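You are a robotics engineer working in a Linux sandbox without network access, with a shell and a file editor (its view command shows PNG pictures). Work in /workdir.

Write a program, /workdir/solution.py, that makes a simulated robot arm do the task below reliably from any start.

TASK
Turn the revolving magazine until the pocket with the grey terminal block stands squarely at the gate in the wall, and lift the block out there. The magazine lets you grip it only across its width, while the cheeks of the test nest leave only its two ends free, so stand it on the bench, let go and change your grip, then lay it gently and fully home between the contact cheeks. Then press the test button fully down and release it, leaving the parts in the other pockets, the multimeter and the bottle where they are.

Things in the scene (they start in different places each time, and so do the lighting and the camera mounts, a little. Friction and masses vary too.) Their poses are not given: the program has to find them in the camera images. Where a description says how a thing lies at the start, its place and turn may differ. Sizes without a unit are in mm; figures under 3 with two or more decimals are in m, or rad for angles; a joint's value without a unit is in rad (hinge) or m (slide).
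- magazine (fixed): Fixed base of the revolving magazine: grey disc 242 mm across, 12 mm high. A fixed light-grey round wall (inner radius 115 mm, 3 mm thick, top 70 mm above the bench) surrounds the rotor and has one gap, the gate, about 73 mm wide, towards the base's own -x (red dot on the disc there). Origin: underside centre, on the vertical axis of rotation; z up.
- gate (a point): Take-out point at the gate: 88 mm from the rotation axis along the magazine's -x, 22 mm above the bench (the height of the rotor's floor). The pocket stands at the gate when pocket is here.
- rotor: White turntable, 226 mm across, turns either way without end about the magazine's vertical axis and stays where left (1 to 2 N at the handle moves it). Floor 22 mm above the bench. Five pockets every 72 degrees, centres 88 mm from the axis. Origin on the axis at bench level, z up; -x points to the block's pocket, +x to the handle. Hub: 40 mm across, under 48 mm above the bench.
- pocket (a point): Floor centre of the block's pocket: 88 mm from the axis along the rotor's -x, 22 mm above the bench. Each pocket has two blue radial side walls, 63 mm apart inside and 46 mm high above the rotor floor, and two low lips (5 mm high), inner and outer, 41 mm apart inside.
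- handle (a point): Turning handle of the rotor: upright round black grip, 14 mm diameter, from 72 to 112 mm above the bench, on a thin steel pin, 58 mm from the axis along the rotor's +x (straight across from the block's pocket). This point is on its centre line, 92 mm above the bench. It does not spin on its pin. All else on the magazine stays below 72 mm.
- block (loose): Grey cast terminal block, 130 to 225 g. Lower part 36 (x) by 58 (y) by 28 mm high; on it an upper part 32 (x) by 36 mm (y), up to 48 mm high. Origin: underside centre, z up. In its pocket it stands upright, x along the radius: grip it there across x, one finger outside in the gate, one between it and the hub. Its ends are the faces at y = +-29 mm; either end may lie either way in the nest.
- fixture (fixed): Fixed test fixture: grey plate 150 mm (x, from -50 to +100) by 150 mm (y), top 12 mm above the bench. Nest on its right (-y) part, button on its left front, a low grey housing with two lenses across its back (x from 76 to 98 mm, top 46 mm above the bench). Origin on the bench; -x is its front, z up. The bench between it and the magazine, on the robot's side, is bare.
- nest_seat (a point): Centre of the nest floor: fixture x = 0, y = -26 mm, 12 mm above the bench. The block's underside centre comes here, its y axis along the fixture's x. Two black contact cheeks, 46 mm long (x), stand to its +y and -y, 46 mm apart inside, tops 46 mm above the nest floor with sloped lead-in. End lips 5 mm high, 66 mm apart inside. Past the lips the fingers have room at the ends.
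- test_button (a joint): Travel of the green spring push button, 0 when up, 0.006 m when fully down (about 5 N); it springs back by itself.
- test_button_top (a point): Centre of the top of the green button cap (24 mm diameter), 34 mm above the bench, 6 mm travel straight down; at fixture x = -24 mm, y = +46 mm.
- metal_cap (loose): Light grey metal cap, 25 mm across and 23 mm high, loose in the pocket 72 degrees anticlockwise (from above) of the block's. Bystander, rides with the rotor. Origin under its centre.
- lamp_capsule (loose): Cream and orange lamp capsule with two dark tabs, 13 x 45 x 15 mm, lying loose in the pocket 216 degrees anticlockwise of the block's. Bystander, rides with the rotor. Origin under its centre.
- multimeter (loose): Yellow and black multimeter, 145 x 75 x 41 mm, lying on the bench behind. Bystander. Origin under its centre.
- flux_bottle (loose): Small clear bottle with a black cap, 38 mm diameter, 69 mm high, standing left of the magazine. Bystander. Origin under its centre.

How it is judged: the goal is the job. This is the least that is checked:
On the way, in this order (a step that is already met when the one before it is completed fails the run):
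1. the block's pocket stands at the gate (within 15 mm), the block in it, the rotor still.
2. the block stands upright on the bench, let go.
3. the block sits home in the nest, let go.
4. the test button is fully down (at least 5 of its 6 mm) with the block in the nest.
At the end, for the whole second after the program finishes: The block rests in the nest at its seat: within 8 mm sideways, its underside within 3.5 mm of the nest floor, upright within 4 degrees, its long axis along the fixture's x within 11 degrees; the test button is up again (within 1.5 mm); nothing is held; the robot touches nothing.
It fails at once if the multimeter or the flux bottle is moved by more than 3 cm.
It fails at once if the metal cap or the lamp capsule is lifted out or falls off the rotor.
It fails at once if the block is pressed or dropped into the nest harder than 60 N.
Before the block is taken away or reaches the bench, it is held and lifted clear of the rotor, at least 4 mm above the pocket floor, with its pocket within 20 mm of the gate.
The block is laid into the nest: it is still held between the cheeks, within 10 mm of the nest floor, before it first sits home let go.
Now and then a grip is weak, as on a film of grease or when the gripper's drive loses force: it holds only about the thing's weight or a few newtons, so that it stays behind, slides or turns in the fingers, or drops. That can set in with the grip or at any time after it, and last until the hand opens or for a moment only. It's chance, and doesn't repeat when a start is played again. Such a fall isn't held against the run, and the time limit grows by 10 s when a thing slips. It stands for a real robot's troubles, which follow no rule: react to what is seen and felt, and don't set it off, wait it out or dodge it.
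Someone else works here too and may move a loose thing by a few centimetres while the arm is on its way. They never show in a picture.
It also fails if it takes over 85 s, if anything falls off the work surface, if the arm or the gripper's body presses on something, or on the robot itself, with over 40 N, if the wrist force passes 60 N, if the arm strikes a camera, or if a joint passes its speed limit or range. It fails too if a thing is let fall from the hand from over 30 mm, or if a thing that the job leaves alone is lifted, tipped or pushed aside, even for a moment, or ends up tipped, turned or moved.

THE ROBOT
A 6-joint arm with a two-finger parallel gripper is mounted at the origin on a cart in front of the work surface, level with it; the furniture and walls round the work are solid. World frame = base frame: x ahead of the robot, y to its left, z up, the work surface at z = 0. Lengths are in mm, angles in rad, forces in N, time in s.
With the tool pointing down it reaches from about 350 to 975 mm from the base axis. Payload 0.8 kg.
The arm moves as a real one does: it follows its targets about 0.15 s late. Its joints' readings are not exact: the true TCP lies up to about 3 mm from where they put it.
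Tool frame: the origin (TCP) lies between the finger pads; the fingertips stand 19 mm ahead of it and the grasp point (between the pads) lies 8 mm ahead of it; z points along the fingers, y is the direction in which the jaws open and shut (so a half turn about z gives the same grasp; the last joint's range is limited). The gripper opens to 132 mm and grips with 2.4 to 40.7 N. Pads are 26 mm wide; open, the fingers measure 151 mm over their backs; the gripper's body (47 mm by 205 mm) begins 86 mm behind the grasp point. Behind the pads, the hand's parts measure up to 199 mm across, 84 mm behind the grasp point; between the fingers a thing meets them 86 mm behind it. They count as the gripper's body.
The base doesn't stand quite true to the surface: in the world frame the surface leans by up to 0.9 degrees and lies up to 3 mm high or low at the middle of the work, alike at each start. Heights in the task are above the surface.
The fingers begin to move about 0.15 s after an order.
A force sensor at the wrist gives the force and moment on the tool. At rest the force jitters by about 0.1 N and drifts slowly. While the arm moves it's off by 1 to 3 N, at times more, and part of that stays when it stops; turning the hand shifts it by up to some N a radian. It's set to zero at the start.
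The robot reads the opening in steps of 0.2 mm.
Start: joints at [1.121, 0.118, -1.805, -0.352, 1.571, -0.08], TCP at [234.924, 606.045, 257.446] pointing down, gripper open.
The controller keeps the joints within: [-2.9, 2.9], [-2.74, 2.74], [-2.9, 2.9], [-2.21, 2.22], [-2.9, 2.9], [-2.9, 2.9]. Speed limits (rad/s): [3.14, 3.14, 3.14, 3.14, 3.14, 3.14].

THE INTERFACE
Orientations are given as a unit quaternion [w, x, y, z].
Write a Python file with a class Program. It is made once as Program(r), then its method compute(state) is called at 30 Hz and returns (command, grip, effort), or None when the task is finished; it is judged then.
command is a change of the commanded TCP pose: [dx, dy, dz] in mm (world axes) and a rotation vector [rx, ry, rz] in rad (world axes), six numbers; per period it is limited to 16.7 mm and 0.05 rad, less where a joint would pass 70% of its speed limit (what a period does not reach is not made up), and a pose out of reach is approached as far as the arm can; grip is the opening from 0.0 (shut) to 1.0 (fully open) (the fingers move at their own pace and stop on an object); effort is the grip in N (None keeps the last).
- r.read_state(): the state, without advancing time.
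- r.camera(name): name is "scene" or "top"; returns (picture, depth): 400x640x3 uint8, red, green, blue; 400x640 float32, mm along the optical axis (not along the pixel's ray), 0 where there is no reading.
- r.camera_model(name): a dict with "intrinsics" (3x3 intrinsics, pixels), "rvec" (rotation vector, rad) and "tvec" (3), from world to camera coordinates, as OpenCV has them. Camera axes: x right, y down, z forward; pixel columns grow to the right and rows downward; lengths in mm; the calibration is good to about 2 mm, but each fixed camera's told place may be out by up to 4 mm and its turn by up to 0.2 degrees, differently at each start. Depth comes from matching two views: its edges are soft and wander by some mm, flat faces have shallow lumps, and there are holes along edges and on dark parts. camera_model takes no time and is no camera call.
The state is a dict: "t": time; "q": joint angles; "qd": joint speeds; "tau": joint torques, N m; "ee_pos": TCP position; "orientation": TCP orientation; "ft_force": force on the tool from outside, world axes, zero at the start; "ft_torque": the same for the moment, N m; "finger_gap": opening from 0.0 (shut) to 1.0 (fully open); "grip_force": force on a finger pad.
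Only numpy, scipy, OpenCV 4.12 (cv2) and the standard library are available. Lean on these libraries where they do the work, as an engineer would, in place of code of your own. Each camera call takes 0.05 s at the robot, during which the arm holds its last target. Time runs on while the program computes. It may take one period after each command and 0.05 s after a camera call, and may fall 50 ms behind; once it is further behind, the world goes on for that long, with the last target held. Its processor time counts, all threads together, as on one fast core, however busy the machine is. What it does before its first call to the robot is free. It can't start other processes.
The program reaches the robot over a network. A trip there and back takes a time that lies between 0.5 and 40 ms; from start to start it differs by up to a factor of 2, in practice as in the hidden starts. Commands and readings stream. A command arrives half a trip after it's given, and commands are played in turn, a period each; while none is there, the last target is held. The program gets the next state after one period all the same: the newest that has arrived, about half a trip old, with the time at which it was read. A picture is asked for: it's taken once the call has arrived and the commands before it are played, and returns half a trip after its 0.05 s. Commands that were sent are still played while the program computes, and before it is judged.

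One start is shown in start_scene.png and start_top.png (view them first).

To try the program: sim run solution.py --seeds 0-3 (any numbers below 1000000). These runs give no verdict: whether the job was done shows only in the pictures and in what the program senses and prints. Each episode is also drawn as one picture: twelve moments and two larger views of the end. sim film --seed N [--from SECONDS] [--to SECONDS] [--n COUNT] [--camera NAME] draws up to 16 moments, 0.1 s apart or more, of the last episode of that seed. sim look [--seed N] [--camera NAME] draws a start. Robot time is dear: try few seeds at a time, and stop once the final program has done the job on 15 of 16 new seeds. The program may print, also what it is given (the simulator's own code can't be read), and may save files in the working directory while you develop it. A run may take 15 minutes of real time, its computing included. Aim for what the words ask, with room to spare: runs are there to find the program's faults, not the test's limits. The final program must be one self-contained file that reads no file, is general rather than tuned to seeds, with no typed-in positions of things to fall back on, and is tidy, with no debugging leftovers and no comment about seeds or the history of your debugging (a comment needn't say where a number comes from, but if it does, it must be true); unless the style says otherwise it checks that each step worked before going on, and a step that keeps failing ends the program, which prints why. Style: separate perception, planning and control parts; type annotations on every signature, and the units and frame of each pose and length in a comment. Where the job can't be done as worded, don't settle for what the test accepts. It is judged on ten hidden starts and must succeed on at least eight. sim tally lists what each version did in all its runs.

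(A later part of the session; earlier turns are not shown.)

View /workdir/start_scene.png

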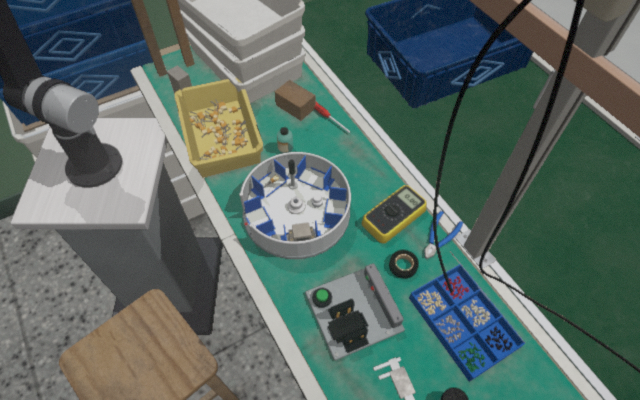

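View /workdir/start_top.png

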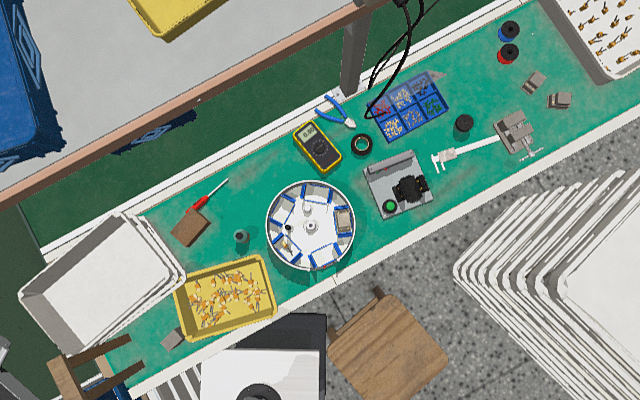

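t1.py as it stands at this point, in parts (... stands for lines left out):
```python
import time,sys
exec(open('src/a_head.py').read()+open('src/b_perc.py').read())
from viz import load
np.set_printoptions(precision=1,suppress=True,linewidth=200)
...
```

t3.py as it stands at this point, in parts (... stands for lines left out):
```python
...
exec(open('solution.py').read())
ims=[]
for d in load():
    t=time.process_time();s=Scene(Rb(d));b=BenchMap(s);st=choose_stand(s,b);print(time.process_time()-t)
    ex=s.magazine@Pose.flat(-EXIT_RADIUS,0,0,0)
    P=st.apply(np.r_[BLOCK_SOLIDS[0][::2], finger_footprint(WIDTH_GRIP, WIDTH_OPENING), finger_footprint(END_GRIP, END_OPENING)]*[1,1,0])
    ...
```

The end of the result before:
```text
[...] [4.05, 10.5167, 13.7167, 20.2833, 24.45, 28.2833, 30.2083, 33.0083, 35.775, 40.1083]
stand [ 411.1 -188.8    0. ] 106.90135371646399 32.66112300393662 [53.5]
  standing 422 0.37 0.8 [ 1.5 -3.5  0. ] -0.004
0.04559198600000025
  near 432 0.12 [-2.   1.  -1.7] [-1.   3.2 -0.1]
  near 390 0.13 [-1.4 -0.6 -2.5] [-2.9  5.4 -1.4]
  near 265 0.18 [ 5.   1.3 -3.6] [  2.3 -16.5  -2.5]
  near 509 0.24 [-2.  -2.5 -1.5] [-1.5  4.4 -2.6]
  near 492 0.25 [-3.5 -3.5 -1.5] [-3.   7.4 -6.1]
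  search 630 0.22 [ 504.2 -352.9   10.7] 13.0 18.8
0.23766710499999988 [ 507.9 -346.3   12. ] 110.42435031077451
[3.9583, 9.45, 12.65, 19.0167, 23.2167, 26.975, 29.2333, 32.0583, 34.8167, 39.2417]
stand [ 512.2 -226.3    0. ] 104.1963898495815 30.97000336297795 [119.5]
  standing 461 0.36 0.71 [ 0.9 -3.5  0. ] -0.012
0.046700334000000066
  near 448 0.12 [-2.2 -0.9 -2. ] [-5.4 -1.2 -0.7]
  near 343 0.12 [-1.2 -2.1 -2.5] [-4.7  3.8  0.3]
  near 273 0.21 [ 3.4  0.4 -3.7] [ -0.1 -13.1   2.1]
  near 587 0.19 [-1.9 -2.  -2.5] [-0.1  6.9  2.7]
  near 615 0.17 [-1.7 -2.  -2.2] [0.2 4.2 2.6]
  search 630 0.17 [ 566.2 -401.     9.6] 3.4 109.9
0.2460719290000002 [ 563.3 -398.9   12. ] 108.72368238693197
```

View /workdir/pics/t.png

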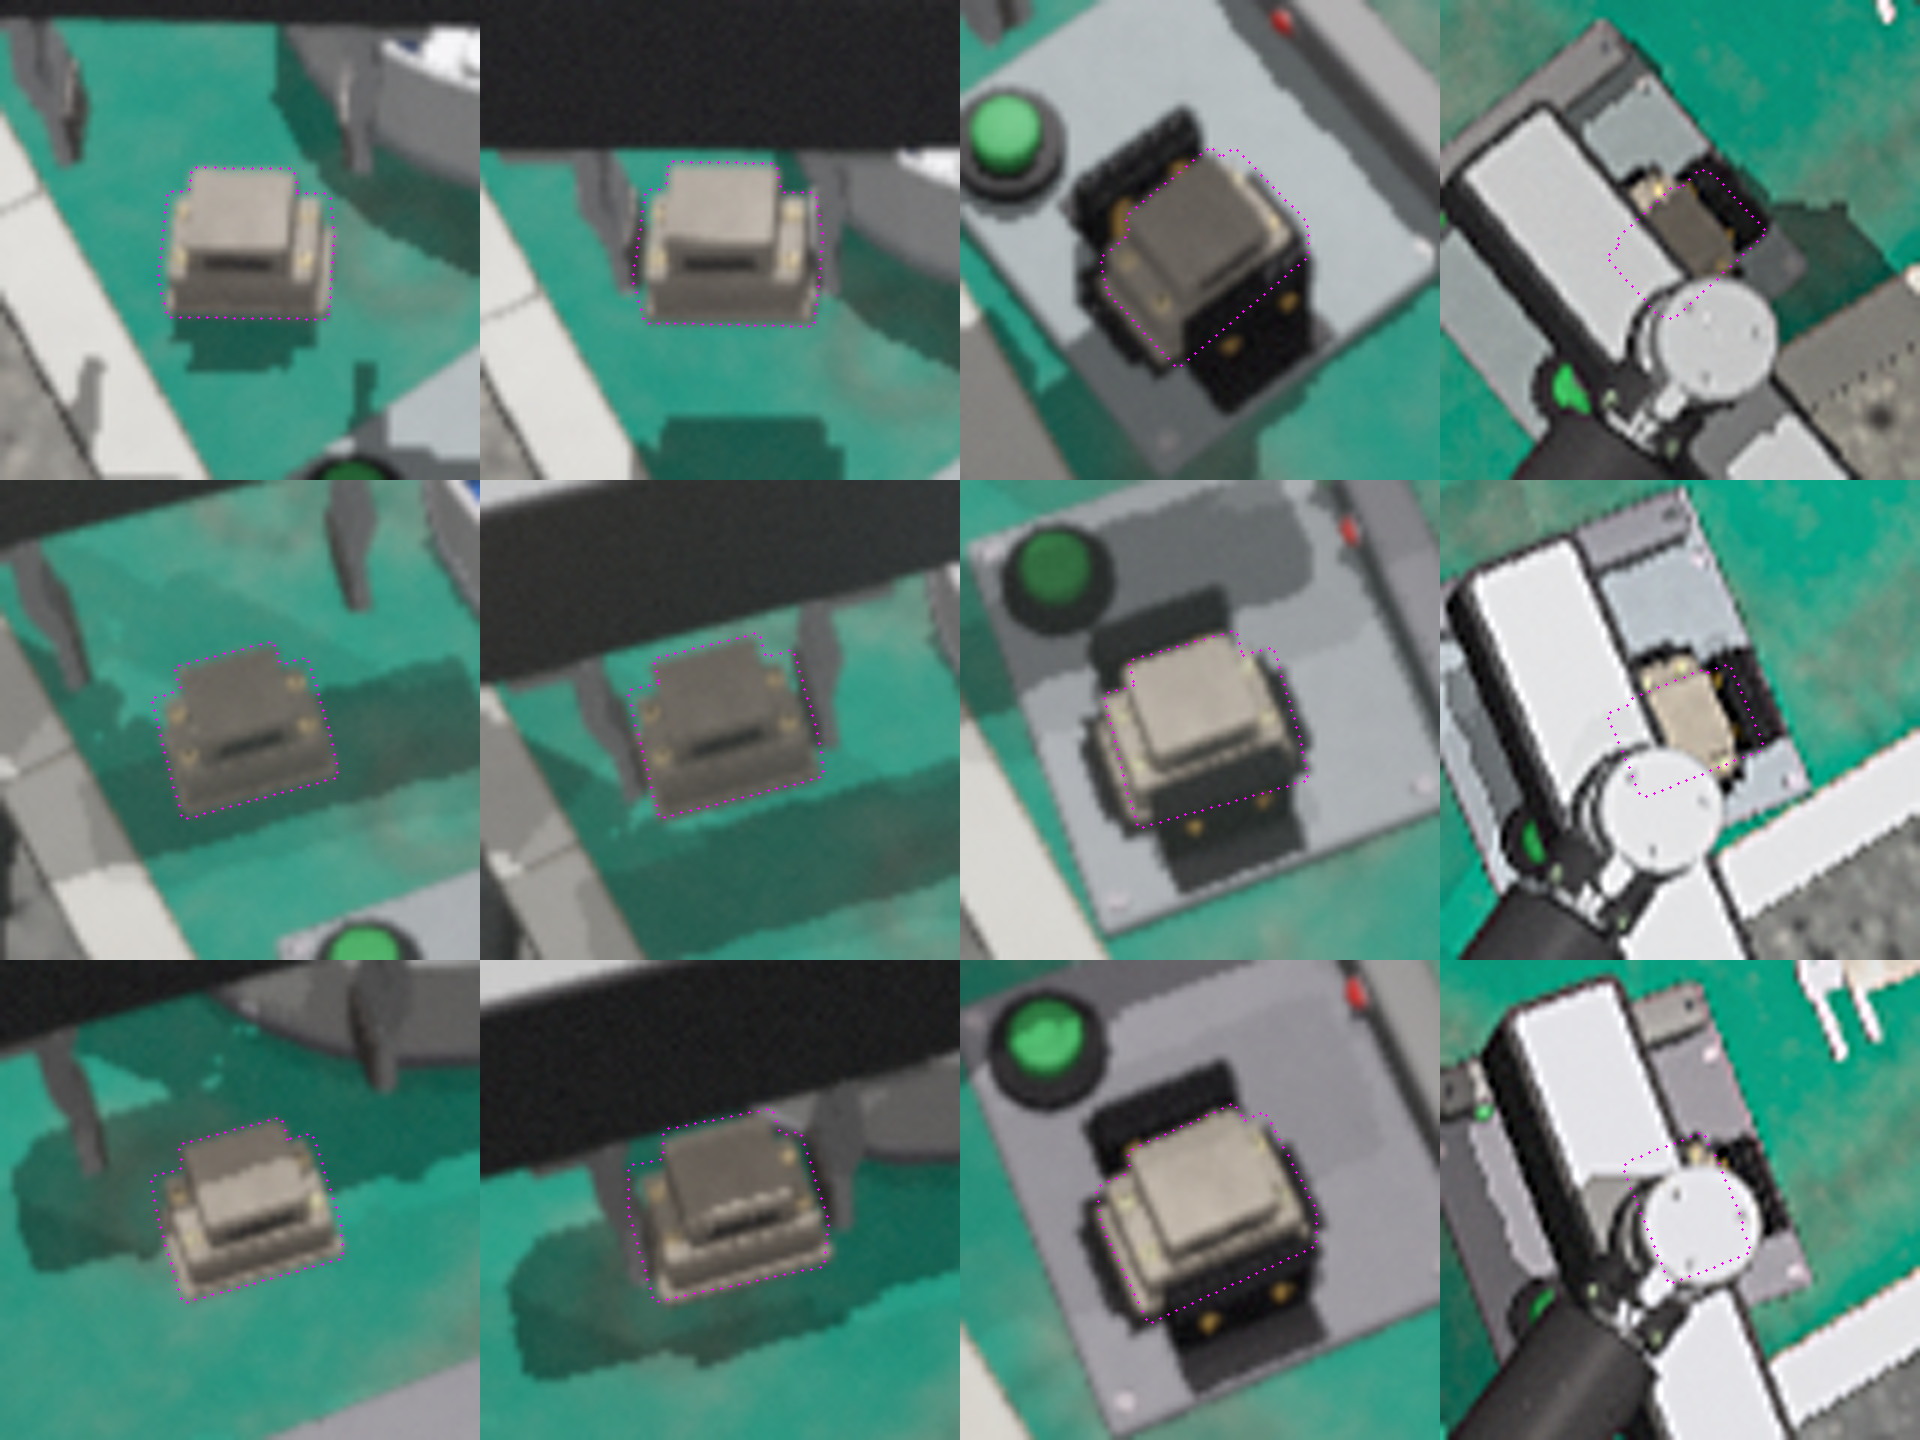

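```bash
cd /workdir; python3 - <<'E'
import re
s=open('src/a_head.py').read()
s=s.replace('''class JobError(Exception):
    """A step that cannot be completed; the message says why."""
''','''class JobError(Exception):
    """The job cannot go on; the message says why."""


class Mishap(Exception):
    """A step went wrong in a way that may be put right; the message says how."""
''')
s=s.replace('''    @property
    def tilt(self)''','''    def distance_across(self, other: Pose) -> float:
        """Horizontal distance (mm) between the two origins."""
        return float(np.hypot(*(self.p - other.p)[:2]))

    @property
    def tilt(self)''')
s=s.replace('''    def __matmul__''','''    @staticmethod
    def turned(rotvec: Array | Sequence[float]) -> Pose:
        """A pure rotation (rotation vector, rad)."""
        return Pose(np.zeros(3), Rotation.from_rotvec(rotvec).as_matrix())

    def __matmul__''')
s=s.replace("POCKET = np.array([-88.0, 0.0, ROTOR_FLOOR])","POCKET = Pose.flat(-88.0, 0.0, ROTOR_FLOOR, 0.0)  # the block's pose in its pocket, rotor frame\nLIP_HEIGHT = 5.0")
s=s.replace("BLOCK_CENTRE = np.array([0.0, 0.0, 21.0])\n","BLOCK_CENTRE = np.array([0.0, 0.0, 21.0])\nON_SIDE, ON_END = Pose.turned((0, np.pi / 2, 0)), Pose.turned((np.pi / 2, 0, 0))\nUPRIGHT, UPSIDE_DOWN = Pose.turned((0, 0, 0)), Pose.turned((np.pi, 0, 0))\n")
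s=s.replace("FIXTURE_SOLIDS = [PLATE, HOUSING, *CHEEKS]","BUTTON_BODY = box((-42, -6), (28, 64), (12, 32))\nFIXTURE_SOLIDS = [PLATE, HOUSING, BUTTON_BODY, *CHEEKS]")
s=s.replace("HOUSING = box((76, 98), (-68, 68)","HOUSING = box((76, 98), (-66, 66)")
open('src/a_head.py','w').write(s)

s=open('src/b_perc.py').read()
s=s.replace("POCKET + grid","POCKET.p + grid")
a=s.index('def level_map');b=s.index('def locate_rotor_roughly');s=s[:a]+s[b:]
s=s.replace("RED, GREEN, BLUE = 0, 1, 2\n\n\n","").replace("class Camera:","RED, GREEN, BLUE = 0, 1, 2\n\n\nclass Camera:")
s=s.replace('''    floor = pale & (np.abs(top.heights(points) - ROTOR_FLOOR) < 8)
    raised = top.heights(points) > 14
''','''    heights = top.heights(points)
    floor, raised = pale & (np.abs(heights - ROTOR_FLOOR) < 8), heights > 14
''')
s=s.replace('''    points = grid(np.arange(250, 1000, cell), np.arange(-600, 600, cell), [ROTOR_FLOOR]).reshape(150, 240, 3)
''','''    ahead, aside = np.arange(250, 1000, cell), np.arange(-600, 600, cell)  # the arm's reach
    points = grid(ahead, aside, [ROTOR_FLOOR]).reshape(len(ahead), len(aside), 3)
''')
open('src/b_perc.py','w').write(s)

s=open('src/c_scene.py').read()
s=s.replace('''def locate_hand(views: Sequence[View], tool: Pose) -> Array:
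    """How far (mm) the hand truly is from the tool pose, by triangulating the light face on its back."""''','''def locate_hand(views: Sequence[View], tool: Pose) -> Array | None:
    """How far (mm) the hand truly is from the tool pose, by triangulating the light face on its back.

    None if a view does not show that face well.
    """''')
s=s.replace('''            raise JobError(f"the {view.camera.name} camera does not find the hand")''','''            return None''')
s=s.replace('''tool: Pose) -> Array:
        """The true place of the hand less the place (mm) that its readings give."""''','''tool: Pose) -> Array | None:
        """The true place of the hand less the place (mm) that its readings give; None if not seen."""''')
a=s.index('def block_misfit');b=s.index('def resting_poses')
s=s[:a]+'''def off_block(points: Array, pose: Pose) -> Array:
    """Distance (mm) of depth points from a block at pose; soft depth makes it look a little smaller."""
    return solid_distance(points, pose, BLOCK_SOLIDS) + 1.5


'''+s[b:]
a=s.index('def resting_poses');b=s.index('def clusters')
s=s[:a]+'''def resting_poses(points: Array) -> list[Pose]:
    """Guesses for a block among the points (mm): on each kind of face, at several yaws."""
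    middle, top = np.median(points, 0), np.percentile(points[:, 2], 90)
    guesses = []
    for attitude, yaws in ((UPRIGHT, 3), (UPSIDE_DOWN, 3), (ON_SIDE, 6), (ON_END, 6)):
        centred = attitude @ Pose(-BLOCK_CENTRE, np.eye(3))
        z = top - centred.apply(np.concatenate(BLOCK_SOLIDS))[:, 2].max()
        guesses += [Pose.flat(middle[0], middle[1], z, i * np.pi / 3) @ centred for i in range(yaws)]
    return guesses


'''+s[b:]
a=s.index('    def standing_block')
s=s[:a]+'''    def clearance(self, points: Array) -> Array:
        """Signed distance (mm) from points (..., 3; mm) to the bench, the fixture and the magazine."""
        local = self.magazine.inverse().apply(points)
        drum = np.maximum(np.hypot(local[..., 0], local[..., 1]) - MAGAZINE_RADIUS + 2, local[..., 2] - WALL_TOP)
        passage = np.minimum(box_distance(local, box((-200, -25), (-31.5, 31.5), (ROTOR_FLOOR, 200))),
                             box_distance(local, box((-200, -107), (-36, 36), (12, 200))))
        handle = solid_distance(points, self.rotor, [box((51, 65), (-7, 7), (0, HANDLE_TOP))])
        return np.min([points[..., 2], np.maximum(drum, -passage), handle,
                       solid_distance(points, self.fixture, FIXTURE_SOLIDS)], axis=0)

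    def fit_block(self, views: Sequence[View], points: Array, guesses: Sequence[Pose],
                  freedoms: Array) -> tuple[Pose, float]:
        """The best block pose fitted to the points (mm) from the guesses, and its misfit (0 is ideal).

        The misfit counts points off the block, and parts of it in space seen empty or known to be solid.
        """
        few = thinned(points, 300)
        fits = [adjust(guess, freedoms, lambda pose: off_block(few, pose) / 3.0) for guess in guesses]
        misfits = []
        for pose in fits:
            body = pose.apply(BLOCK_FILLING)
            in_the_open = np.mean([view.heights(body) < body[:, 2] - 6 for view in views])
            buried = np.mean(self.clearance(body) < -1)
            misfits.append(np.mean(np.abs(off_block(points, pose)).clip(0, 8) / 8) + in_the_open + buried)
        return fits[int(np.argmin(misfits))], float(min(misfits))

    def standing_block(self, expected: Pose, hand: Hand) -> Pose | None:
        """The block upright on the bench within some centimetres of expected, by the side camera; or None."""
        view = self.side.take(3)
        groups = clusters(self.loose_points(view, expected.p, 100.0, hand), 120)
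        if not groups:
            return None
        points = max(groups, key=lambda group: np.sum(np.abs(group[:, 2] - BLOCK_HEIGHT) < 4))
        middle = np.median(points[points[:, 2] > np.median(points[:, 2])], 0)
        guesses = [Pose.flat(middle[0], middle[1], 0, expected.yaw + turn) for turn in (0, -1, 1)]
        pose, misfit = self.fit_block([view], points, guesses, FLAT)
        covers = hand.covers() + [self.fixture.apply(solid) for solid in FIXTURE_SOLIDS]
        pose, support = fit_outline(view, view.greenness(), pose, BLOCK_SOLIDS, FLAT, covers, (2.5, 1.5),
                                    lambda trial: off_block(thinned(points, 200), trial) / 10.0)
        print("  standing", len(points), round(misfit, 2), round(support, 2), pose.p - expected.p, round(wrap(pose.yaw - expected.yaw, np.pi), 3))  # DEV
        return pose if misfit < POOR_FIT and support > 0.25 else None

    def block_in_nest(self, hand: Hand) -> bool:
        """Whether the side camera sees the block in the nest."""
        view = self.side.take(4)
        points = self.loose_points(view, self.seat.p, 50.0, hand)
        if len(points) < 120:
            return False
        pose, misfit = self.fit_block([view], points, [self.seat], FREE)
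        o = self.seat.inverse() @ pose; print("  near", len(points), round(misfit, 2), o.apply(BLOCK_CENTRE) - BLOCK_CENTRE, np.degrees(Rotation.from_matrix(o.R).as_rotvec()))  # DEV
        return misfit < POOR_FIT and lies_at(pose, self.seat, 8.0)

    def search_block(self, last_seen: Array, hand: Hand) -> Pose | None:
        """The block in any attitude, by both cameras, preferring what is near last_seen (mm); or None."""
        views = [self.top.take(3), self.side.take(3)]
        points = np.concatenate([self.loose_points(view, last_seen, 220.0, hand) for view in views])
        groups = sorted(clusters(points, 120), key=lambda group: np.linalg.norm(group.mean(0) - last_seen))
        for group in groups[:3]:
            homes = [home for home in (self.seat, self.rotor @ POCKET) if np.hypot(*(group.mean(0) - home.p)[:2]) < 30]
            pose, misfit = self.fit_block(views, group, resting_poses(group), FREE)
            if homes:
                at_home, home_misfit = self.fit_block(views, group, homes, FREE)
                if home_misfit < misfit + 0.03:
                    pose, misfit = at_home, home_misfit
            print("  search", len(group), round(misfit, 2), pose.p, 'tilt', round(np.degrees(pose.tilt), 1), 'yaw', round(np.degrees(pose.yaw), 1), [(h.inverse() @ pose).apply(BLOCK_CENTRE) - BLOCK_CENTRE for h in homes])  # DEV
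            if misfit < POOR_FIT:
                return pose
        return None

'''
s=s.replace('''def clusters(''','''def lies_at(block: Pose, place: Pose, tolerance: float) -> bool:
    """Whether the block is about upright at the place, either way round, its centre within tolerance (mm)."""
    local = place.inverse() @ block
    return bool(np.abs(local.apply(BLOCK_CENTRE) - BLOCK_CENTRE).max() < tolerance
                and local.tilt < np.radians(18) and abs(wrap(local.yaw, np.pi)) < np.radians(20))


def clusters(''')
open('src/c_scene.py','w').write(s)
E
cat > src/d_plan.py <<'E'

# ======================================================================================
# Planning
# ======================================================================================

POINTING_DOWN = Pose.turned((np.pi, 0, 0))
HALF_TURN = Pose.turned((0, 0, np.pi))
WRIST_RANGE = 2.7  # rad either way that the last joint is allowed
ARM_SIDE_OFFSET = 52.0  # mm by which the TCP lies left of the plane of the first joint
LONGEST_STROKE = 2.2  # rad of rotor turn that always fit into the wrist's range
CLEAR_HEIGHT = HANDLE_TOP + FINGERTIP + 12  # mm, TCP height that passes over all of the work
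EXIT_RADIUS = 160.0  # mm from the magazine's axis at which block and fingers are past its wall
GREATEST_LEAN = np.radians(52)  # of the tool from the vertical


@dataclass(frozen=True)
class Grasp:
    """A way to hold the block."""

    tool: Pose  # in the block's frame
    width: float  # mm between the pads when holding
    opening: float  # mm between the pads when approaching

    def hand_points(self) -> Array:
        """Points (mm, block frame) on the open fingers and on the body of the hand."""
        inner, sides = self.opening / 2, np.array([[1, 1, 1], [1, -1, 1]])[:, None]
        finger = np.r_[grid((-13, 0, 13), (inner, inner + FINGER_THICKNESS), (FINGERTIP, 5)),
                       grid((-13, 0, 13), (inner, inner + 17), (-15, -35, -55))]
        body = grid((-24, 24), np.linspace(0, 103, 6), (-76, -120, HAND_BACK))
        return self.tool.apply((np.r_[finger, body] * sides).reshape(-1, 3))


# In both grasps the fingertips stay well above the lips of pocket and nest.
ACROSS_WIDTH = Grasp(Pose.flat(0, 0, 11 + FINGERTIP, np.pi / 2) @ POINTING_DOWN, BLOCK_WIDTH, 62.0)
BY_THE_ENDS = Grasp(Pose.flat(0, 0, 11 + FINGERTIP, 0.0) @ POINTING_DOWN, BLOCK_LENGTH, 86.0)


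def tool_down(point: Array, yaw: float) -> Pose:
    """The tool pointing down with its TCP at point (mm) and its x axis at yaw (rad)."""
    return Pose.flat(*point, yaw) @ POINTING_DOWN


def wrist_angle(tool: Pose) -> float:
    """The last joint's angle (rad) for a tool that points about downward."""
    heading = np.arctan2(tool.p[1], tool.p[0]) - np.arcsin(ARM_SIDE_OFFSET / np.hypot(*tool.p[:2]))
    return float(wrap(heading - tool.yaw))


def pick_wrist(path: Sequence[Pose], now: Pose) -> list[Pose]:
    """The tool path or its half-turned twin: the one within the wrist's range that starts nearer."""
    def cost(option: list[Pose]) -> float:
        angles = np.unwrap([wrist_angle(tool) for tool in option])
        return abs(angles[0] - wrist_angle(now)) + 100 * max(np.abs(angles).max() - WRIST_RANGE, 0)

    return min([list(path), [tool @ HALF_TURN for tool in path]], key=cost)


def nearer_way_round(block: Pose, like: Pose) -> Pose:
    """The block pose or its half-turned twin, whichever is turned more like the other pose."""
    return max(block, block @ HALF_TURN, key=lambda pose: np.trace(pose.R.T @ like.R))


def crank_path(rotor: Pose, turn: float) -> list[Pose]:
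    """Tool poses that carry the handle through turn (rad), the jaws opening along its way."""
    yaws = rotor.yaw + np.linspace(0, turn, 2 + int(abs(turn) / 0.04))
    return [tool_down(Pose.flat(*rotor.p, yaw).apply(HANDLE + 10 * UP), yaw) for yaw in yaws]


def path_round_magazine(magazine: Pose, start: Pose, end: Pose) -> list[Pose]:
    """Block poses from start to end that keep their distance from the magazine's axis."""
    (x0, y0, _), (x1, y1, _) = start.p - magazine.p, end.p - magazine.p
    first = np.array([np.hypot(x0, y0), np.arctan2(y0, x0), start.p[2], start.yaw])
    last = np.array([np.hypot(x1, y1), np.arctan2(y1, x1), end.p[2], end.yaw])
    last[1::2] = first[1::2] + wrap(last[1::2] - first[1::2])
    return [Pose.flat(magazine.p[0] + radius * np.cos(bearing), magazine.p[1] + radius * np.sin(bearing), z, yaw)
            for radius, bearing, z, yaw in np.linspace(first, last, 20)]


class Planner:
    """Chooses places and grasps by the room that the first top view shows on the bench."""

    CELL = 2.0  # mm, of the maps
    CLUTTER_HEIGHT = 72.0  # mm, taken for every loose thing on the bench

    def __init__(self, scene: Scene) -> None:
        self.scene = scene
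        view = scene.first_views[scene.top]
        steps = np.arange(-320, 321, self.CELL)
        cells = grid(steps, steps, [0]).reshape(len(steps), -1, 3) + (scene.magazine.p + scene.fixture.p) / 2
        self.corner = cells[0, 0]
        fixed = scene.clearance(cells + 11 * UP) < 10.9
        fixed = ndimage.binary_dilation(fixed, iterations=2)
        raised = ndimage.median_filter(np.nan_to_num(view.heights(cells)), 3) > 10
        mat = ndimage.binary_closing(view.sample(view.greenness(), cells) > 10, iterations=3)
        self.to_clutter = ndimage.distance_transform_edt(~ndimage.binary_opening(raised & ~fixed)) * self.CELL
        self.to_edge = ndimage.distance_transform_edt(mat | fixed) * self.CELL
        self.stand = self.choose_stand()

    def read(self, distances: Array, points: Array) -> Array:
        """One of the distance maps (mm) under the points (..., 3; mm)."""
        return sample_pixels(distances, ((points - self.corner) / self.CELL)[..., 1::-1])

    def room(self, points: Array) -> Array:
        """Least distance (mm) from each set of points (..., N, 3; mm) to anything that stands on the bench."""
        clutter = np.maximum(self.read(self.to_clutter, points), points[..., 2] - self.CLUTTER_HEIGHT)
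        return np.minimum(self.scene.clearance(points), clutter).min(-1)

    def has_room(self, block: Pose, grasp: Grasp) -> bool:
        return bool(self.room(block.apply(grasp.hand_points())) > 3)

    def choose_stand(self) -> Pose:
        """A pose for the block between magazine and fixture with room for it and for both grasps."""
        magazine, seat = self.scene.magazine, self.scene.seat
        towards = magazine.inverse().apply(self.scene.fixture.apply(BUTTON))
        bearings = magazine.yaw + np.linspace(0.0, np.arctan2(-towards[1], -towards[0]), 24)
        spots = magazine.p + spun(grid(-np.arange(EXIT_RADIUS, 240, 6), [0], [0]), bearings).reshape(-1, 3)
        yaws = magazine.yaw + np.radians(np.arange(-20, 111, 10))
        reach = [grasp.tool.apply(grid((-13, 0, 13), np.array([-1, 1]) * (grasp.opening / 2 + 16), [0]))
                 for grasp in (ACROSS_WIDTH, BY_THE_ENDS)]
        footprint = spots[:, None, None] + spun(np.concatenate([BLOCK_SOLIDS[0][::2], *reach]) * [1, 1, 0], yaws)
        to_fixed = np.minimum(np.linalg.norm(footprint - magazine.p, axis=-1) - MAGAZINE_RADIUS,
                              solid_distance(footprint, self.scene.fixture, [box((-50, 100), (-75, 75), (-99, 99))]))
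        room = np.minimum(to_fixed, self.read(self.to_clutter, footprint)).min(2)
        edge = self.read(self.to_edge, spots)[:, None] - 20
        score = np.minimum(room, 30) + np.minimum(edge, 30) + 2 * np.minimum(np.minimum(room, edge), 12)
        score -= 0.03 * np.linalg.norm(spots - seat.p, axis=1)[:, None] + 4 * np.abs(wrap(yaws - seat.yaw, np.pi))
        spot, yaw = np.unravel_index(score.argmax(), score.shape)
        print("stand", spots[spot], np.degrees(yaws[yaw]), room[spot, yaw], edge[spot])  # DEV
        if room[spot, yaw] < 0 or edge[spot, 0] < -5:
            raise JobError("there is no room on the bench to stand the block")
        return Pose.flat(*spots[spot], yaws[yaw])

    def grasp_cost(self, block: Pose, grasp: Grasp) -> float:
        """How awkward the grasp is on a block at this pose; infinite if the arm cannot do it."""
        tool = block @ grasp.tool
        lean = np.pi - tool.tilt
        towards_base = tool.R[:2, 2] @ tool.p[:2] / np.hypot(*tool.p[:2])  # would fold the wrist too far
        if lean > GREATEST_LEAN or towards_base > 0.3:
            return np.inf
        room = self.room(block.apply(grasp.hand_points()))
        return lean + 0.1 * max(8 - room, 0) if room > 1 else np.inf

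    def rescue(self, block: Pose) -> tuple[Grasp, Pose]:
        """A grasp on a block that lies anyhow, and the pose at the stand into which that brings it.

        The pose is upright if one grasp can do that, else one that the next grasp can set upright.
        """
        places = []
        for attitude in (UPRIGHT, ON_SIDE, ON_END):
            lying = attitude @ Pose(-BLOCK_CENTRE, np.eye(3))
            z = -lying.apply(np.concatenate(BLOCK_SOLIDS))[:, 2].min()
            for turn in np.radians(np.arange(0, 360, 30)):
                place = Pose.flat(*self.stand.p[:2], z, self.stand.yaw + turn) @ lying
                if attitude is UPRIGHT:
                    places.append((place, 0.3 * abs(wrap(turn, np.pi)) + 2.0 * (not self.has_room(place, BY_THE_ENDS))))
                elif any(np.isfinite(self.grasp_cost(place, grasp)) for grasp in leaning_grasps((-45, 45))):
                    places.append((place, 6.0))
        best, best_cost = None, np.inf
        for grasp in leaning_grasps(range(-180, 180, 15)):
            taking = self.grasp_cost(block, grasp)
            for place, penalty in places if np.isfinite(taking) else ():
                swing = Rotation.from_matrix(place.R @ block.R.T).magnitude()
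                cost = taking + self.grasp_cost(place, grasp) + penalty + 0.2 * swing
                if cost < best_cost:
                    best, best_cost = (grasp, place), cost
        if best is None:
            raise JobError("the block lies where the hand cannot get at it")
        return best


def leaning_grasps(degrees: Sequence[float]) -> list[Grasp]:
    """Both grasps, swung about the line between their pads by each of the angles (degrees), deep and shallow."""
    return [Grasp(Pose(18 * UP, grasp.tool.R) @ Pose.turned((0, np.radians(angle), 0)) @ Pose(-back * UP, np.eye(3)),
                  grasp.width, grasp.opening)
            for grasp in (ACROSS_WIDTH, BY_THE_ENDS) for angle in degrees for back in (12, 17)]

E
cat > src/e_ctl.py <<'E'

# ======================================================================================
# Control
# ======================================================================================

Steps = Generator[Array, None, Any]  # yields one command (mm, rad; robot frame) per period

PERIOD = 1 / 30  # s
START = tool_down(np.array([234.924, 606.045, 257.446]), 1.201)  # commanded tool pose, robot frame
FAST, CARRY, CAREFUL, FEEL, CREEP = 380.0, 180.0, 90.0, 28.0, 12.0  # mm/s
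TURN_RATE = 1.35  # rad/s
GRIP_EFFORT = 32.0  # N
TOUCH_FORCE, BUMP_FORCE = 4.0, 15.0  # N
PUT_BACK_RANGE = 20.0  # mm from where it was taken within which a weakly held thing is put back


class Arm:
    """Motion and grip primitives in the bench frame; each is a generator of commands."""

    def __init__(self, state: dict[str, Any], bench: Pose) -> None:
        self.state = state
        self.bench = bench  # in the robot frame, as the joint readings give it
        self.target = START  # the commanded tool pose, robot frame
        self.opening = FULL_OPENING  # commanded, mm
        self.held_gap: float | None = None  # mm, while the grip is watched
        self.taken_at = self.tool  # tool pose of the last grip

    @property
    def tool(self) -> Pose:
        """The measured tool pose."""
        turn = Rotation.from_quat(np.roll(self.state["orientation"], -1)).as_matrix()
        return self.bench.inverse() @ Pose(np.asarray(self.state["ee_pos"], float), turn)

    @property
    def goal(self) -> Pose:
        """The commanded tool pose."""
        return self.bench.inverse() @ self.target

    @property
    def gap(self) -> float:
        """The measured opening (mm)."""
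        return self.state["finger_gap"] * FULL_OPENING

    @property
    def hand(self) -> Hand:
        return Hand(self.tool, self.gap)

    @property
    def force(self) -> Array:
        """The wrist force (N), with the sensor's offset in it."""
        return np.asarray(self.state["ft_force"], float)

    def correct(self, error: Array) -> None:
        """Take in that the hand is truly error (mm) away from where its readings put it."""
        self.bench = self.bench.moved(-self.bench.R @ error)

    def step(self, goal: Pose) -> Steps:
        """Command a tool pose for one period, as far as a period allows, and watch the grip."""
        target = self.bench @ goal
        shift, turn = target.p - self.target.p, Rotation.from_matrix(target.R @ self.target.R.T).as_rotvec()
        command = np.r_[shift, turn] / max(1.0, np.linalg.norm(shift) / 16, np.linalg.norm(turn) / 0.048)
        self.target = self.target.moved(command[:3], command[3:])
        yield command
        if self.held_gap is None:
            return
        if abs(self.gap - self.held_gap) > 2.5:
            raise Mishap("the block slipped out of its grip")
        if self.state["grip_force"] < 0.4 * GRIP_EFFORT and self.tool.distance_across(self.taken_at) < PUT_BACK_RANGE:
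            raise Mishap("the grip is weak")

    def wait(self, seconds: float) -> Steps:
        """Hold still; returns the mean wrist force (N) meanwhile."""
        forces = []
        for _ in range(max(1, round(seconds / PERIOD))):
            yield from self.step(self.goal)
            forces.append(self.force)
        return np.mean(forces, 0)

    def halt(self) -> Steps:
        """Call off what is left of the motion, and stop watching the grip."""
        self.held_gap = None
        here = Pose(self.tool.p, self.goal.R)
        for _ in range(2):
            yield from self.step(here)

    def settle(self, tolerance: float = 0.8) -> Steps:
        """Wait until the arm has all but stopped within tolerance (mm) of its goal."""
        for _ in range(30):
            if np.linalg.norm(self.tool.p - self.goal.p) < tolerance and np.abs(self.state["qd"]).max() < 0.025 * tolerance:
                return
            yield from self.step(self.goal)
        if np.linalg.norm(self.tool.p - self.goal.p) > 5:
            self.target = self.bench @ self.tool
            raise Mishap("the arm did not reach its goal")

    def follow(self, path: Sequence[Pose], speed: float = FAST, rate: float = TURN_RATE,
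               bump: float = BUMP_FORCE) -> Steps:
        """Move smoothly through tool poses, at no more than speed (mm/s) and rate (rad/s).

        Raises Mishap if the wrist force changes by more than bump (N) on the way.
        """
        poses, rest = [self.goal, *path], self.force
        shifts = np.diff([pose.p for pose in poses], axis=0)
        turns = np.array([Rotation.from_matrix(b.R @ a.R.T).as_rotvec() for a, b in zip(poses, path)])
        spans = np.maximum(np.linalg.norm(shifts, axis=1) / speed, np.linalg.norm(turns, axis=1) / rate) + 1e-6
        times = np.r_[0, np.cumsum(spans)]
        ramp = np.hanning(18 if speed > CARRY else 12)[1:-1]
        progress = np.cumsum(np.convolve(np.ones(int(times[-1] / PERIOD) + 1), ramp))
        for place in np.interp(progress / progress[-1] * times[-1], times, np.arange(len(poses))):
            i = min(int(place), len(path) - 1)
            yield from self.step(poses[i].moved((place - i) * shifts[i], (place - i) * turns[i]))
            if np.linalg.norm(self.force - rest) > bump:
                raise Mishap("the hand met something on its way")

    def move(self, goal: Pose, speed: float = FAST) -> Steps:
        """Move straight to a tool pose, turning the way that the wrist's range allows."""
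        start, path = self.goal, [goal]
        if abs(wrist_angle(goal) - wrist_angle(start)) > 2.0:
            middle = tool_down((start.p + goal.p) / 2, 0.0)
            path.insert(0, tool_down(middle.p, wrist_angle(middle) - (wrist_angle(start) + wrist_angle(goal)) / 2))
        yield from self.follow(path, speed)

    def back_off(self, distance: float, speed: float = FAST) -> Steps:
        """Withdraw by distance (mm) along the fingers."""
        yield from self.follow([self.goal @ Pose(-distance * UP, np.eye(3))], speed, bump=2 * BUMP_FORCE)

    def rise(self, z: float, speed: float = FAST) -> Steps:
        """Go straight up to a TCP height z (mm), unless already there."""
        if self.goal.p[2] < z - 1:
            yield from self.follow([self.goal.at_height(z)], speed, bump=2 * BUMP_FORCE)

    def feel_down(self, expected: float, beyond: float = 4.0, limit: float = TOUCH_FORCE, slow_zone: float = 3.0) -> Steps:
        """Sink until the hand is pushed up by limit (N), or to beyond (mm) below the expected TCP height (mm).

        Creeps from slow_zone (mm) above that height on. Returns by how much (mm) the touch came
        above it, or None if there was none.
        """
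        rest = yield from self.wait(0.1)
        lowest, waited = expected - beyond, 0
        while waited < 10:
            z = self.goal.p[2]
            z = max(z - PERIOD * (FEEL if z > expected + slow_zone else CREEP), lowest)
            waited += z == lowest
            yield from self.step(self.goal.at_height(z))
            if self.force[2] - rest[2] > limit:
                touch = self.tool.p[2]
                yield from self.step(self.goal.at_height(touch))
                return touch - expected
        return None

    def set_opening(self, opening: float) -> Steps:
        """Move the fingers to an opening (mm) and wait until they are there or have stopped."""
        self.held_gap, self.opening = None, opening
        gaps = []
        for _ in range(45):
            yield from self.step(self.goal)
            gaps.append(self.gap)
            if abs(gaps[-1] - opening) < 0.8 or (len(gaps) > 10 and np.ptp(gaps[-4:]) < 0.3):
                return

    def grip(self, width: float) -> Steps:
        """Close on a thing of the given width (mm) and watch the grip from then on."""
        self.taken_at = self.goal
        yield from self.set_opening(0.0)
        if abs(self.gap - width) > 2.5:
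            raise Mishap(f"the fingers closed to {self.gap:.0f} mm instead of {width:.0f} mm")
        self.held_gap = self.gap
E
cat > src/f_job.py <<'E'


# ======================================================================================
# The job
# ======================================================================================

LOOKOUT = tool_down(np.array([440.0, 160.0, 272.0]), -0.3)  # high on the left, out of both cameras' way
SQUARE = np.radians(1.5)  # the pocket is turned to within this of the gate
SAG = 18.0  # mm that the block can slide down in the fingers before it leaves the pads
MOST_TRIES = 3
MOST_ROUNDS = 10


class Program:
    """Turns the magazine, takes the block out, regrips it, lays it in the nest and presses the button."""

    def __init__(self, r: Any) -> None:
        self.robot = r
        self.steps = self.job()
        self.arm = Arm(r.read_state(), UPRIGHT)

    def compute(self, state: dict[str, Any]) -> tuple[Array, float, float] | None:
        """One period: the change of pose (mm, rad; robot frame), the opening (0 to 1) and the grip (N)."""
        self.arm.state = state
        try:
            command = next(self.steps)
        except StopIteration:
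            return None
        except (JobError, Mishap) as error:
            self.report(f"giving up: {error}")
            return None
        return command, self.arm.opening / FULL_OPENING, GRIP_EFFORT

    def report(self, message: str) -> None:
        print(f"{self.arm.state['t']:5.1f} s  {message}")

    def job(self) -> Steps:
        """The whole task."""
        self.scene = Scene(self.robot)
        self.planner = Planner(self.scene)
        self.arm.bench = self.scene.bench
        yield from self.come_to_work()
        yield from self.bring_block_home()
        yield from self.press_button()
        self.report("done")

    def bring_block_home(self) -> Steps:
        """Do what comes next for the block where it is, until it is home; after a mishap, find it anew."""
        scene = self.scene
        block: Pose | None = scene.rotor @ POCKET
        trouble = "the block does not stay where it is put"
        for _ in range(MOST_ROUNDS):
            try:
                if block is None:
                    block = yield from self.search()
                if lies_at(block, scene.rotor @ POCKET.moved(np.array([-10.0, 0.0, 0.0])), 18.0):
                    block = yield from self.take_out(block)
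                elif lies_at(block, scene.seat, 10.0):
                    return (yield from self.seat_again())
                elif block.tilt < np.radians(15) and block.p[2] < 6 and self.planner.has_room(flat_on_bench(block), BY_THE_ENDS):
                    if (yield from self.carry_to_nest(flat_on_bench(block))):
                        return
                    block = scene.seat
                else:
                    block = yield from self.rescue(block)
            except Mishap as mishap:
                trouble, block = str(mishap), None
                self.report(trouble)
                yield from self.let_go()
        raise JobError(f"too many tries, last because {trouble}")

    def calibrate(self) -> Steps:
        """Bring the arm's readings to agree with the cameras; returns whether the hand was seen."""
        yield from self.arm.settle()
        error = self.scene.hand_error(self.arm.tool)
        print("  hand", error)  # DEV
        if error is None or np.linalg.norm(error) > 20:
            return False
        self.arm.correct(error)
        return True

    def come_to_work(self) -> Steps:
        """Travel to the magazine and show the hand to the cameras there."""
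        self.arm.opening = 50.0
        spot = self.scene.magazine.apply([-70, -30, CLEAR_HEIGHT + 10])
        for path in ([LOOKOUT, tool_down(spot, -1.0)], [tool_down(spot, -1.5)], [tool_down(spot, 0.5)]):
            yield from self.arm.follow(path)
            if (yield from self.calibrate()):
                return
        raise JobError("the cameras do not find the hand")

    def turn_rotor(self) -> Steps:
        """One stroke: take the handle loosely between the pads and carry it round towards its goal."""
        arm, scene = self.arm, self.scene
        turn = float(np.clip(scene.gate_error(), -LONGEST_STROKE, LONGEST_STROKE))
        path = pick_wrist(crank_path(scene.rotor, turn), arm.goal)
        arm.opening = 50.0
        yield from arm.move(path[0].at_height(CLEAR_HEIGHT))
        yield from arm.settle(3.0)
        yield from arm.move(path[0], CAREFUL)
        yield from arm.settle(2.0)
        yield from arm.set_opening(HANDLE_DIAMETER + 0.8)
        for attempt in range(MOST_TRIES):
            yield from arm.follow(path, 60.0, 1.0)
            yield from arm.settle()
            scene.update_rotor(scene.rotor.yaw + turn)
            turn = scene.gate_error()
            print("  gate error", np.degrees(turn))  # DEV
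            if not SQUARE < abs(turn) < 6 * SQUARE or attempt == MOST_TRIES - 1:
                break
            swing = Pose.flat(*scene.rotor.p, turn) @ Pose(-scene.rotor.p, np.eye(3))
            path = [swing @ arm.goal]
        yield from arm.set_opening(36.0)
        yield from arm.rise(CLEAR_HEIGHT)

    def take_out(self, block: Pose) -> Steps:
        """Turn the pocket to the gate, lift the block out through it and stand it on the bench.

        Returns the block's pose there.
        """
        arm, scene, stand = self.arm, self.scene, self.planner.stand
        shift = (scene.rotor @ POCKET).inverse().apply(block.apply(BLOCK_CENTRE))[0]
        in_pocket = POCKET if shift > -5 else POCKET.moved(np.array([shift, 0, LIP_HEIGHT / 2]))  # up on the outer lip
        for _ in range(MOST_TRIES + 1):
            if abs(scene.gate_error()) > 2 * SQUARE:
                yield from self.turn_rotor()
            if abs(scene.gate_error()) > 2 * SQUARE:
                continue
            tool, _ = pick_wrist([scene.rotor @ in_pocket @ ACROSS_WIDTH.tool, stand @ ACROSS_WIDTH.tool], arm.goal)
            arm.opening = ACROSS_WIDTH.opening
            yield from arm.move(tool.at_height(CLEAR_HEIGHT))
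            yield from arm.settle(3.0)
            held = (scene.rotor @ in_pocket).inverse() @ tool
            scene.update_rotor(scene.rotor.yaw)
            print("  gate error", np.degrees(scene.gate_error()))  # DEV
            if abs(scene.gate_error()) <= 2 * SQUARE:
                break
        else:
            raise JobError("the pocket does not come to stand at the gate")
        self.report("the pocket stands at the gate")

        block = scene.rotor @ in_pocket
        yield from arm.move(block @ held, CAREFUL)
        yield from arm.settle()
        yield from arm.grip(BLOCK_WIDTH)
        lifted = block.at_height(ROTOR_FLOOR + LIP_HEIGHT + 13)
        outside = scene.rotor @ Pose.flat(-EXIT_RADIUS, 0, lifted.p[2], 0)
        yield from arm.move(lifted @ held, CAREFUL)
        yield from arm.settle(4.0)
        yield from arm.move(outside @ held, 120.0)
        path = path_round_magazine(scene.magazine, outside, stand.at_height(SAG + 3))
        yield from arm.follow([pose @ held for pose in path], CARRY)
        yield from self.set_down(stand @ held, ACROSS_WIDTH)
        self.report("the block is set on the bench")
        return stand

    def set_down(self, tool: Pose, grasp: Grasp) -> Steps:
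        """From just above the tool pose, lower the block until it touches, let go and withdraw."""
        yield from self.arm.settle(3.0)
        early = yield from self.arm.feel_down(tool.p[2], 6.0)
        print("  touch", early)  # DEV
        yield from self.arm.set_opening(grasp.opening)
        yield from self.arm.back_off(75.0)

    def carry_to_nest(self, block: Pose) -> Steps:
        """Take the standing block by its ends and lay it in the nest; returns whether it felt home."""
        arm, scene = self.arm, self.scene
        arm.opening = BY_THE_ENDS.opening
        hover = max(arm.goal.p[2], WALL_TOP + FINGERTIP + 15)
        for attempt in range(MOST_TRIES):
            seat = nearer_way_round(scene.seat, block)
            tool, _ = pick_wrist([block @ BY_THE_ENDS.tool, seat @ BY_THE_ENDS.tool], arm.goal)
            held = block.inverse() @ tool
            if arm.goal.distance_across(tool) > 60:
                hover = CLEAR_HEIGHT
            yield from arm.move(tool.at_height(hover))
            if attempt == 0:
                yield from self.calibrate()
            yield from arm.settle(2.0)
            seen = scene.standing_block(block, arm.hand)
            if seen is None:
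                raise Mishap("the block does not stand where it was")
            moved, block = seen.distance_across(block), nearer_way_round(seen, block)
            if not self.planner.has_room(block, BY_THE_ENDS):
                raise Mishap("the block has come too close to something")
            if moved < 8 and abs(wrap(block.yaw - tool.yaw, np.pi)) < 0.2:
                break
        else:
            raise Mishap("the block keeps moving")
        self.report("the block stands on the bench")

        yield from arm.move((block @ held).moved((BLOCK_HEIGHT + 5) * UP))
        yield from arm.move(block @ held, CAREFUL)
        yield from arm.settle()
        yield from arm.grip(BLOCK_LENGTH)
        seen = scene.standing_block(block, arm.hand)
        off_centre = np.inf if seen is None else (arm.tool @ held.inverse()).inverse().apply(seen.p)[0]
        print("  off centre", off_centre)  # DEV
        if abs(off_centre) > 8:
            raise Mishap("the block is not squarely between the pads")
        held = held.moved(np.array([-off_centre, 0, 0]))

        height = CHEEK_TOP + SAG + held.p[2]
        yield from arm.rise(height, CARRY)
        yield from arm.move((nearer_way_round(scene.seat, block) @ held).at_height(height), CARRY)
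        return (yield from self.lay_in_nest(scene.seat.p[2] + held.p[2]))

    def lay_in_nest(self, home: float) -> Steps:
        """Lower the held block to the TCP height home (mm) and let go; returns whether it touched there."""
        arm = self.arm
        yield from arm.settle(2.5)
        early = yield from arm.feel_down(home)
        print("  touch", early)  # DEV
        if early is not None and early > SAG:
            raise Mishap("the block does not go in between the cheeks")
        yield from arm.set_opening(BLOCK_LENGTH + 22)
        yield from arm.rise(CHEEK_TOP + 20 + FINGERTIP)
        arm.opening = 0.0
        yield from arm.move(self.over_button().at_height(arm.goal.p[2]))
        yield from arm.settle(3.0)
        if not self.scene.block_in_nest(arm.hand):
            raise Mishap("the block is not seen in the nest")
        felt_home = early is not None and abs(early) < LIP_HEIGHT / 2
        self.report("the block is home" if felt_home else "the block is in the nest, but did not feel home")
        return felt_home

    def seat_again(self) -> Steps:
        """Take a block that is in the nest but may not be home, lift it over the lips and lay it down anew."""
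        arm = self.arm
        tool, = pick_wrist([self.scene.seat @ BY_THE_ENDS.tool], arm.goal)
        arm.opening = BY_THE_ENDS.opening
        yield from arm.move(tool.at_height(min(arm.goal.p[2], CLEAR_HEIGHT)))
        yield from arm.set_opening(BY_THE_ENDS.opening)
        yield from arm.settle(3.0)
        yield from arm.move(tool, CAREFUL)
        yield from arm.settle()
        yield from arm.grip(BLOCK_LENGTH)
        yield from arm.rise(tool.p[2] + LIP_HEIGHT + 3, CAREFUL)
        if not (yield from self.lay_in_nest(tool.p[2])):
            raise Mishap("the block does not go fully home")

    def rescue(self, block: Pose) -> Steps:
        """Bring a block that has fallen over, or is hemmed in, to the stand; returns its pose if upright."""
        arm = self.arm
        grasp, place = self.planner.rescue(block)
        self.report("setting the block upright" if place.tilt < 0.1 else "moving the block to where it can be set upright")
        take, put = pick_wrist([block @ grasp.tool, place @ grasp.tool], arm.goal)
        print("  rescue", grasp.width, np.degrees(np.pi - take.tilt), np.degrees(np.pi - put.tilt))  # DEV
        ready = take @ Pose(-50 * UP, np.eye(3))
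        arm.opening = grasp.opening
        yield from arm.move(ready.at_height(max(ready.p[2], CLEAR_HEIGHT + 10)))
        yield from arm.move(ready)
        yield from arm.settle(3.0)
        yield from arm.move(take, CAREFUL)
        yield from arm.settle()
        yield from arm.grip(grasp.width)
        height = max(take.p[2] + 20, WALL_TOP + 50)
        yield from arm.rise(height, CARRY)
        yield from arm.move(put.at_height(height), CARRY)
        yield from arm.move(put.moved((SAG + 3) * UP), CARRY)
        yield from self.set_down(put, grasp)
        yield from arm.rise(WALL_TOP + FINGERTIP + 20)
        return place if place.tilt < 0.1 else None

    def let_go(self) -> Steps:
        """After a mishap: put down whatever is still held where it can rest, open, and rise."""
        arm, scene = self.arm, self.scene
        as_gripped = arm.held_gap is not None and abs(arm.gap - arm.held_gap) < 2.5
        yield from arm.halt()
        if not as_gripped:
            yield from arm.wait(0.3)
        if arm.opening == 0 and arm.gap > 10:
            hang = SAG if as_gripped else 2 * SAG
            grip_height = BY_THE_ENDS.tool.p[2]
            if arm.goal.distance_across(arm.taken_at) < 2 * PUT_BACK_RANGE:
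                rest = arm.taken_at
            elif arm.goal.distance_across(scene.seat) < 10 and arm.goal.p[2] < scene.seat.p[2] + grip_height + hang:
                rest = arm.goal.at_height(scene.seat.p[2] + grip_height)
            elif arm.goal.p[2] > CHEEK_TOP + grip_height - SAG:
                yield from arm.rise(CHEEK_TOP + grip_height + hang + 3, CARRY)
                rest = Pose(self.planner.stand.p + grip_height * UP, arm.goal.R)
            else:
                rest = arm.goal.at_height(grip_height)
            try:
                if arm.goal.distance_across(rest) > 3:
                    yield from arm.move(rest.at_height(arm.goal.p[2]), CARRY)
                if arm.goal.p[2] > rest.p[2] + hang:
                    yield from arm.move(rest.moved(hang * UP), CARRY)
                    yield from arm.wait(0.15)
                yield from arm.feel_down(rest.p[2], 0.5)
            except Mishap:
                yield from arm.halt()
            yield from arm.set_opening(arm.gap + 24)
        yield from arm.back_off(40.0)
        yield from arm.rise(CLEAR_HEIGHT + 10)

    def search(self) -> Steps:
        """Move out of the cameras' way and find the block; returns its pose."""
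        arm, scene = self.arm, self.scene
        last_seen = arm.goal.p * [1, 1, 0]
        yield from arm.move(pick_wrist([LOOKOUT], arm.goal)[0])
        yield from arm.settle(4.0)
        scene.update_rotor(scene.rotor.yaw)
        for _ in range(MOST_TRIES):
            block = scene.search_block(last_seen, arm.hand)
            if block is not None:
                return block
            yield from arm.wait(0.3)
        raise JobError("the block is nowhere to be seen")

    def over_button(self) -> Pose:
        """The tool pose, turned as now, in which the fingertips just touch the button."""
        return Pose(self.scene.fixture.apply(BUTTON + FINGERTIP * UP), self.arm.goal.R)

    def press_button(self) -> Steps:
        """Press with the shut fingers until the button is felt to be on its stop, and release it."""
        arm = self.arm
        touching = self.over_button()
        yield from arm.set_opening(0.0)
        for _ in range(MOST_TRIES):
            yield from arm.move(touching.moved(6 * UP), CAREFUL)
            yield from arm.settle()
            early = yield from arm.feel_down(touching.p[2] - BUTTON_TRAVEL, 6.0, 8.5, 2 * BUTTON_TRAVEL)
            print("  button", early)  # DEV
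            yield from arm.wait(0.3)
            yield from arm.rise(touching.p[2] + 45)
            yield from arm.settle(4.0)
            if early is not None and early < BUTTON_TRAVEL / 2:
                self.report("the button was fully down")
                return
        raise JobError("the button does not go fully down")
E
python3 - <<'E'
s=open('/workdir/src/d_plan.py').read()
s=s.replace('''def crank_path''','''def flat_on_bench(block: Pose) -> Pose:
    """The pose upright on the bench that is nearest to a roughly measured one."""
    return Pose.flat(*block.apply(BLOCK_CENTRE)[:2], 0.0, block.yaw)


def crank_path''')
open('/workdir/src/d_plan.py','w').write(s)
E
cat > mk.sh <<'E'
cat src/[a-f]_*.py > full.py; cat full.py src/z_dev.py > dev.py; grep -v '# DEV$' full.py > solution.py
E
sh mk.sh; sed -i 's/solution.py/full.py/; s/b=BenchMap(s);st=choose_stand(s,b)/b=Planner(s);st=b.stand/; s/P=st.apply(np.r_.*/P=st.apply(np.r_[BLOCK_SOLIDS[0][::2],BY_THE_ENDS.hand_points()[:12]]*[1,1,0]);print(b.room(st.apply(BY_THE_ENDS.hand_points())),b.room(st.apply(ACROSS_WIDTH.hand_points())))/' t3.py; python3 t3.py
cat > t5.py <<'E'
from t4 import *
for d in load()[:6:5]:
    s=Scene(Rb(d));s.rotor=s.magazine;p=Planner(s)
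    for nm,att,z in(('side',ON_SIDE,18),('end',ON_END,29),('down',UPSIDE_DOWN,27)):
        for y in range(0,360,60):
            b=Pose.flat(*p.stand.p[:2],z,np.radians(y))@att@Pose(-BLOCK_CENTRE,np.eye(3));t=time.process_time()
            try: g,pl=p.rescue(b);print(nm,y,g.width,np.degrees([np.pi-(b@g.tool).tilt,np.pi-(pl@g.tool).tilt,pl.tilt]),round(time.process_time()-t,2))
            except JobError as e: print(nm,y,e)
E
sed -i 's/solution.py/full.py/' t4.py; python3 t5.py
```

```text
stand [ 435.4 -274.1    0. ] 84.48505875452781 8.722149400675676 [10.8]
0.5843888509999999
10.999999999999991 9.816259068061157
stand [ 424.5 -203.8    0. ] 110.6836078772633 35.571643247618894 [34.4]
0.6185187459999999
10.999999999999993 10.999999999999996
stand [ 433.3 -213.9    0. ] 94.99511901915658 29.952946844192923 [34.6]
0.591527615
10.999999999999993 10.999999999999996
stand [ 432.1 -219.4    0. ] 87.79307637823344 25.242482629348928 [29.5]
0.6041680569999999
10.999999999999995 10.999999999999998
stand [ 497.6 -231.6    0. ] 104.19817252463386 30.633445090241025 [84.2]
0.5971991219999997
10.999999999999993 10.999999999999996
stand [ 446.2 -298.2    0. ] 107.33608892969973 11.97433461544739 [6.5]
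0.5683568789999995
10.999999999999993 10.999999999999996
stand [ 412.8 -187.7    0. ] 106.89860045439517 33.16056512101488 [35.5]
0.5964075980000008
10.999999999999993 10.999999999999996
stand [ 504.  -249.1    0. ] 112.24242789631292 30.81452829415457 [78.6]
0.5792221160000004
10.999999999999993 10.999999999999996
stand [ 435.4 -274.1    0. ] 84.48505875452781 8.722149400675676 [10.8]
side 0 58.0 [ 0.  0. 90.] 0.06
side 60 58.0 [ 0.  0. 90.] 0.07
side 120 58.0 [ 0.  0. 90.] 0.07
side 180 58.0 [15. 15. 90.] 0.05
side 240 58.0 [ 0.  0. 90.] 0.09
side 300 58.0 [45. 45.  0.] 0.09
end 0 36.0 [45. 45.  0.] 0.12
end 60 36.0 [45. 45.  0.] 0.11
end 120 36.0 [ 0.  0. 90.] 0.1
end 180 36.0 [ 0.  0. 90.] 0.1
end 240 36.0 [ 0.  0. 90.] 0.09
end 300 36.0 [ 0.  0. 90.] 0.09
down 0 36.0 [45. 45. 90.] 0.08
down 60 36.0 [45. 45. 90.] 0.1
down 120 the block lies where the hand cannot get at it
down 180 the block lies where the hand cannot get at it
down 240 the block lies where the hand cannot get at it
down 300 the block lies where the hand cannot get at it
stand [ 446.2 -298.2    0. ] 107.33608892969973 11.97433461544739 [6.5]
side 0 58.0 [15. 15. 90.] 0.05
side 60 58.0 [ 0.  0. 90.] 0.06
side 120 58.0 [ 0.  0. 90.] 0.08
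side 180 the block lies where the hand cannot get at it
side 240 58.0 [ 0.  0. 90.] 0.05
side 300 58.0 [45. 45.  0.] 0.09
end 0 36.0 [45. 45.  0.] 0.11
end 60 36.0 [45. 45.  0.] 0.13
end 120 36.0 [ 0.  0. 90.] 0.11
end 180 36.0 [ 0.  0. 90.] 0.12
end 240 36.0 [ 0.  0. 90.] 0.1
end 300 36.0 [ 0.  0. 90.] 0.1
down 0 36.0 [45. 45. 90.] 0.1
down 60 36.0 [45. 45. 90.] 0.12
down 120 the block lies where the hand cannot get at it
down 180 the block lies where the hand cannot get at it
down 240 the block lies where the hand cannot get at it
down 300 36.0 [45. 45. 90.] 0.1
```

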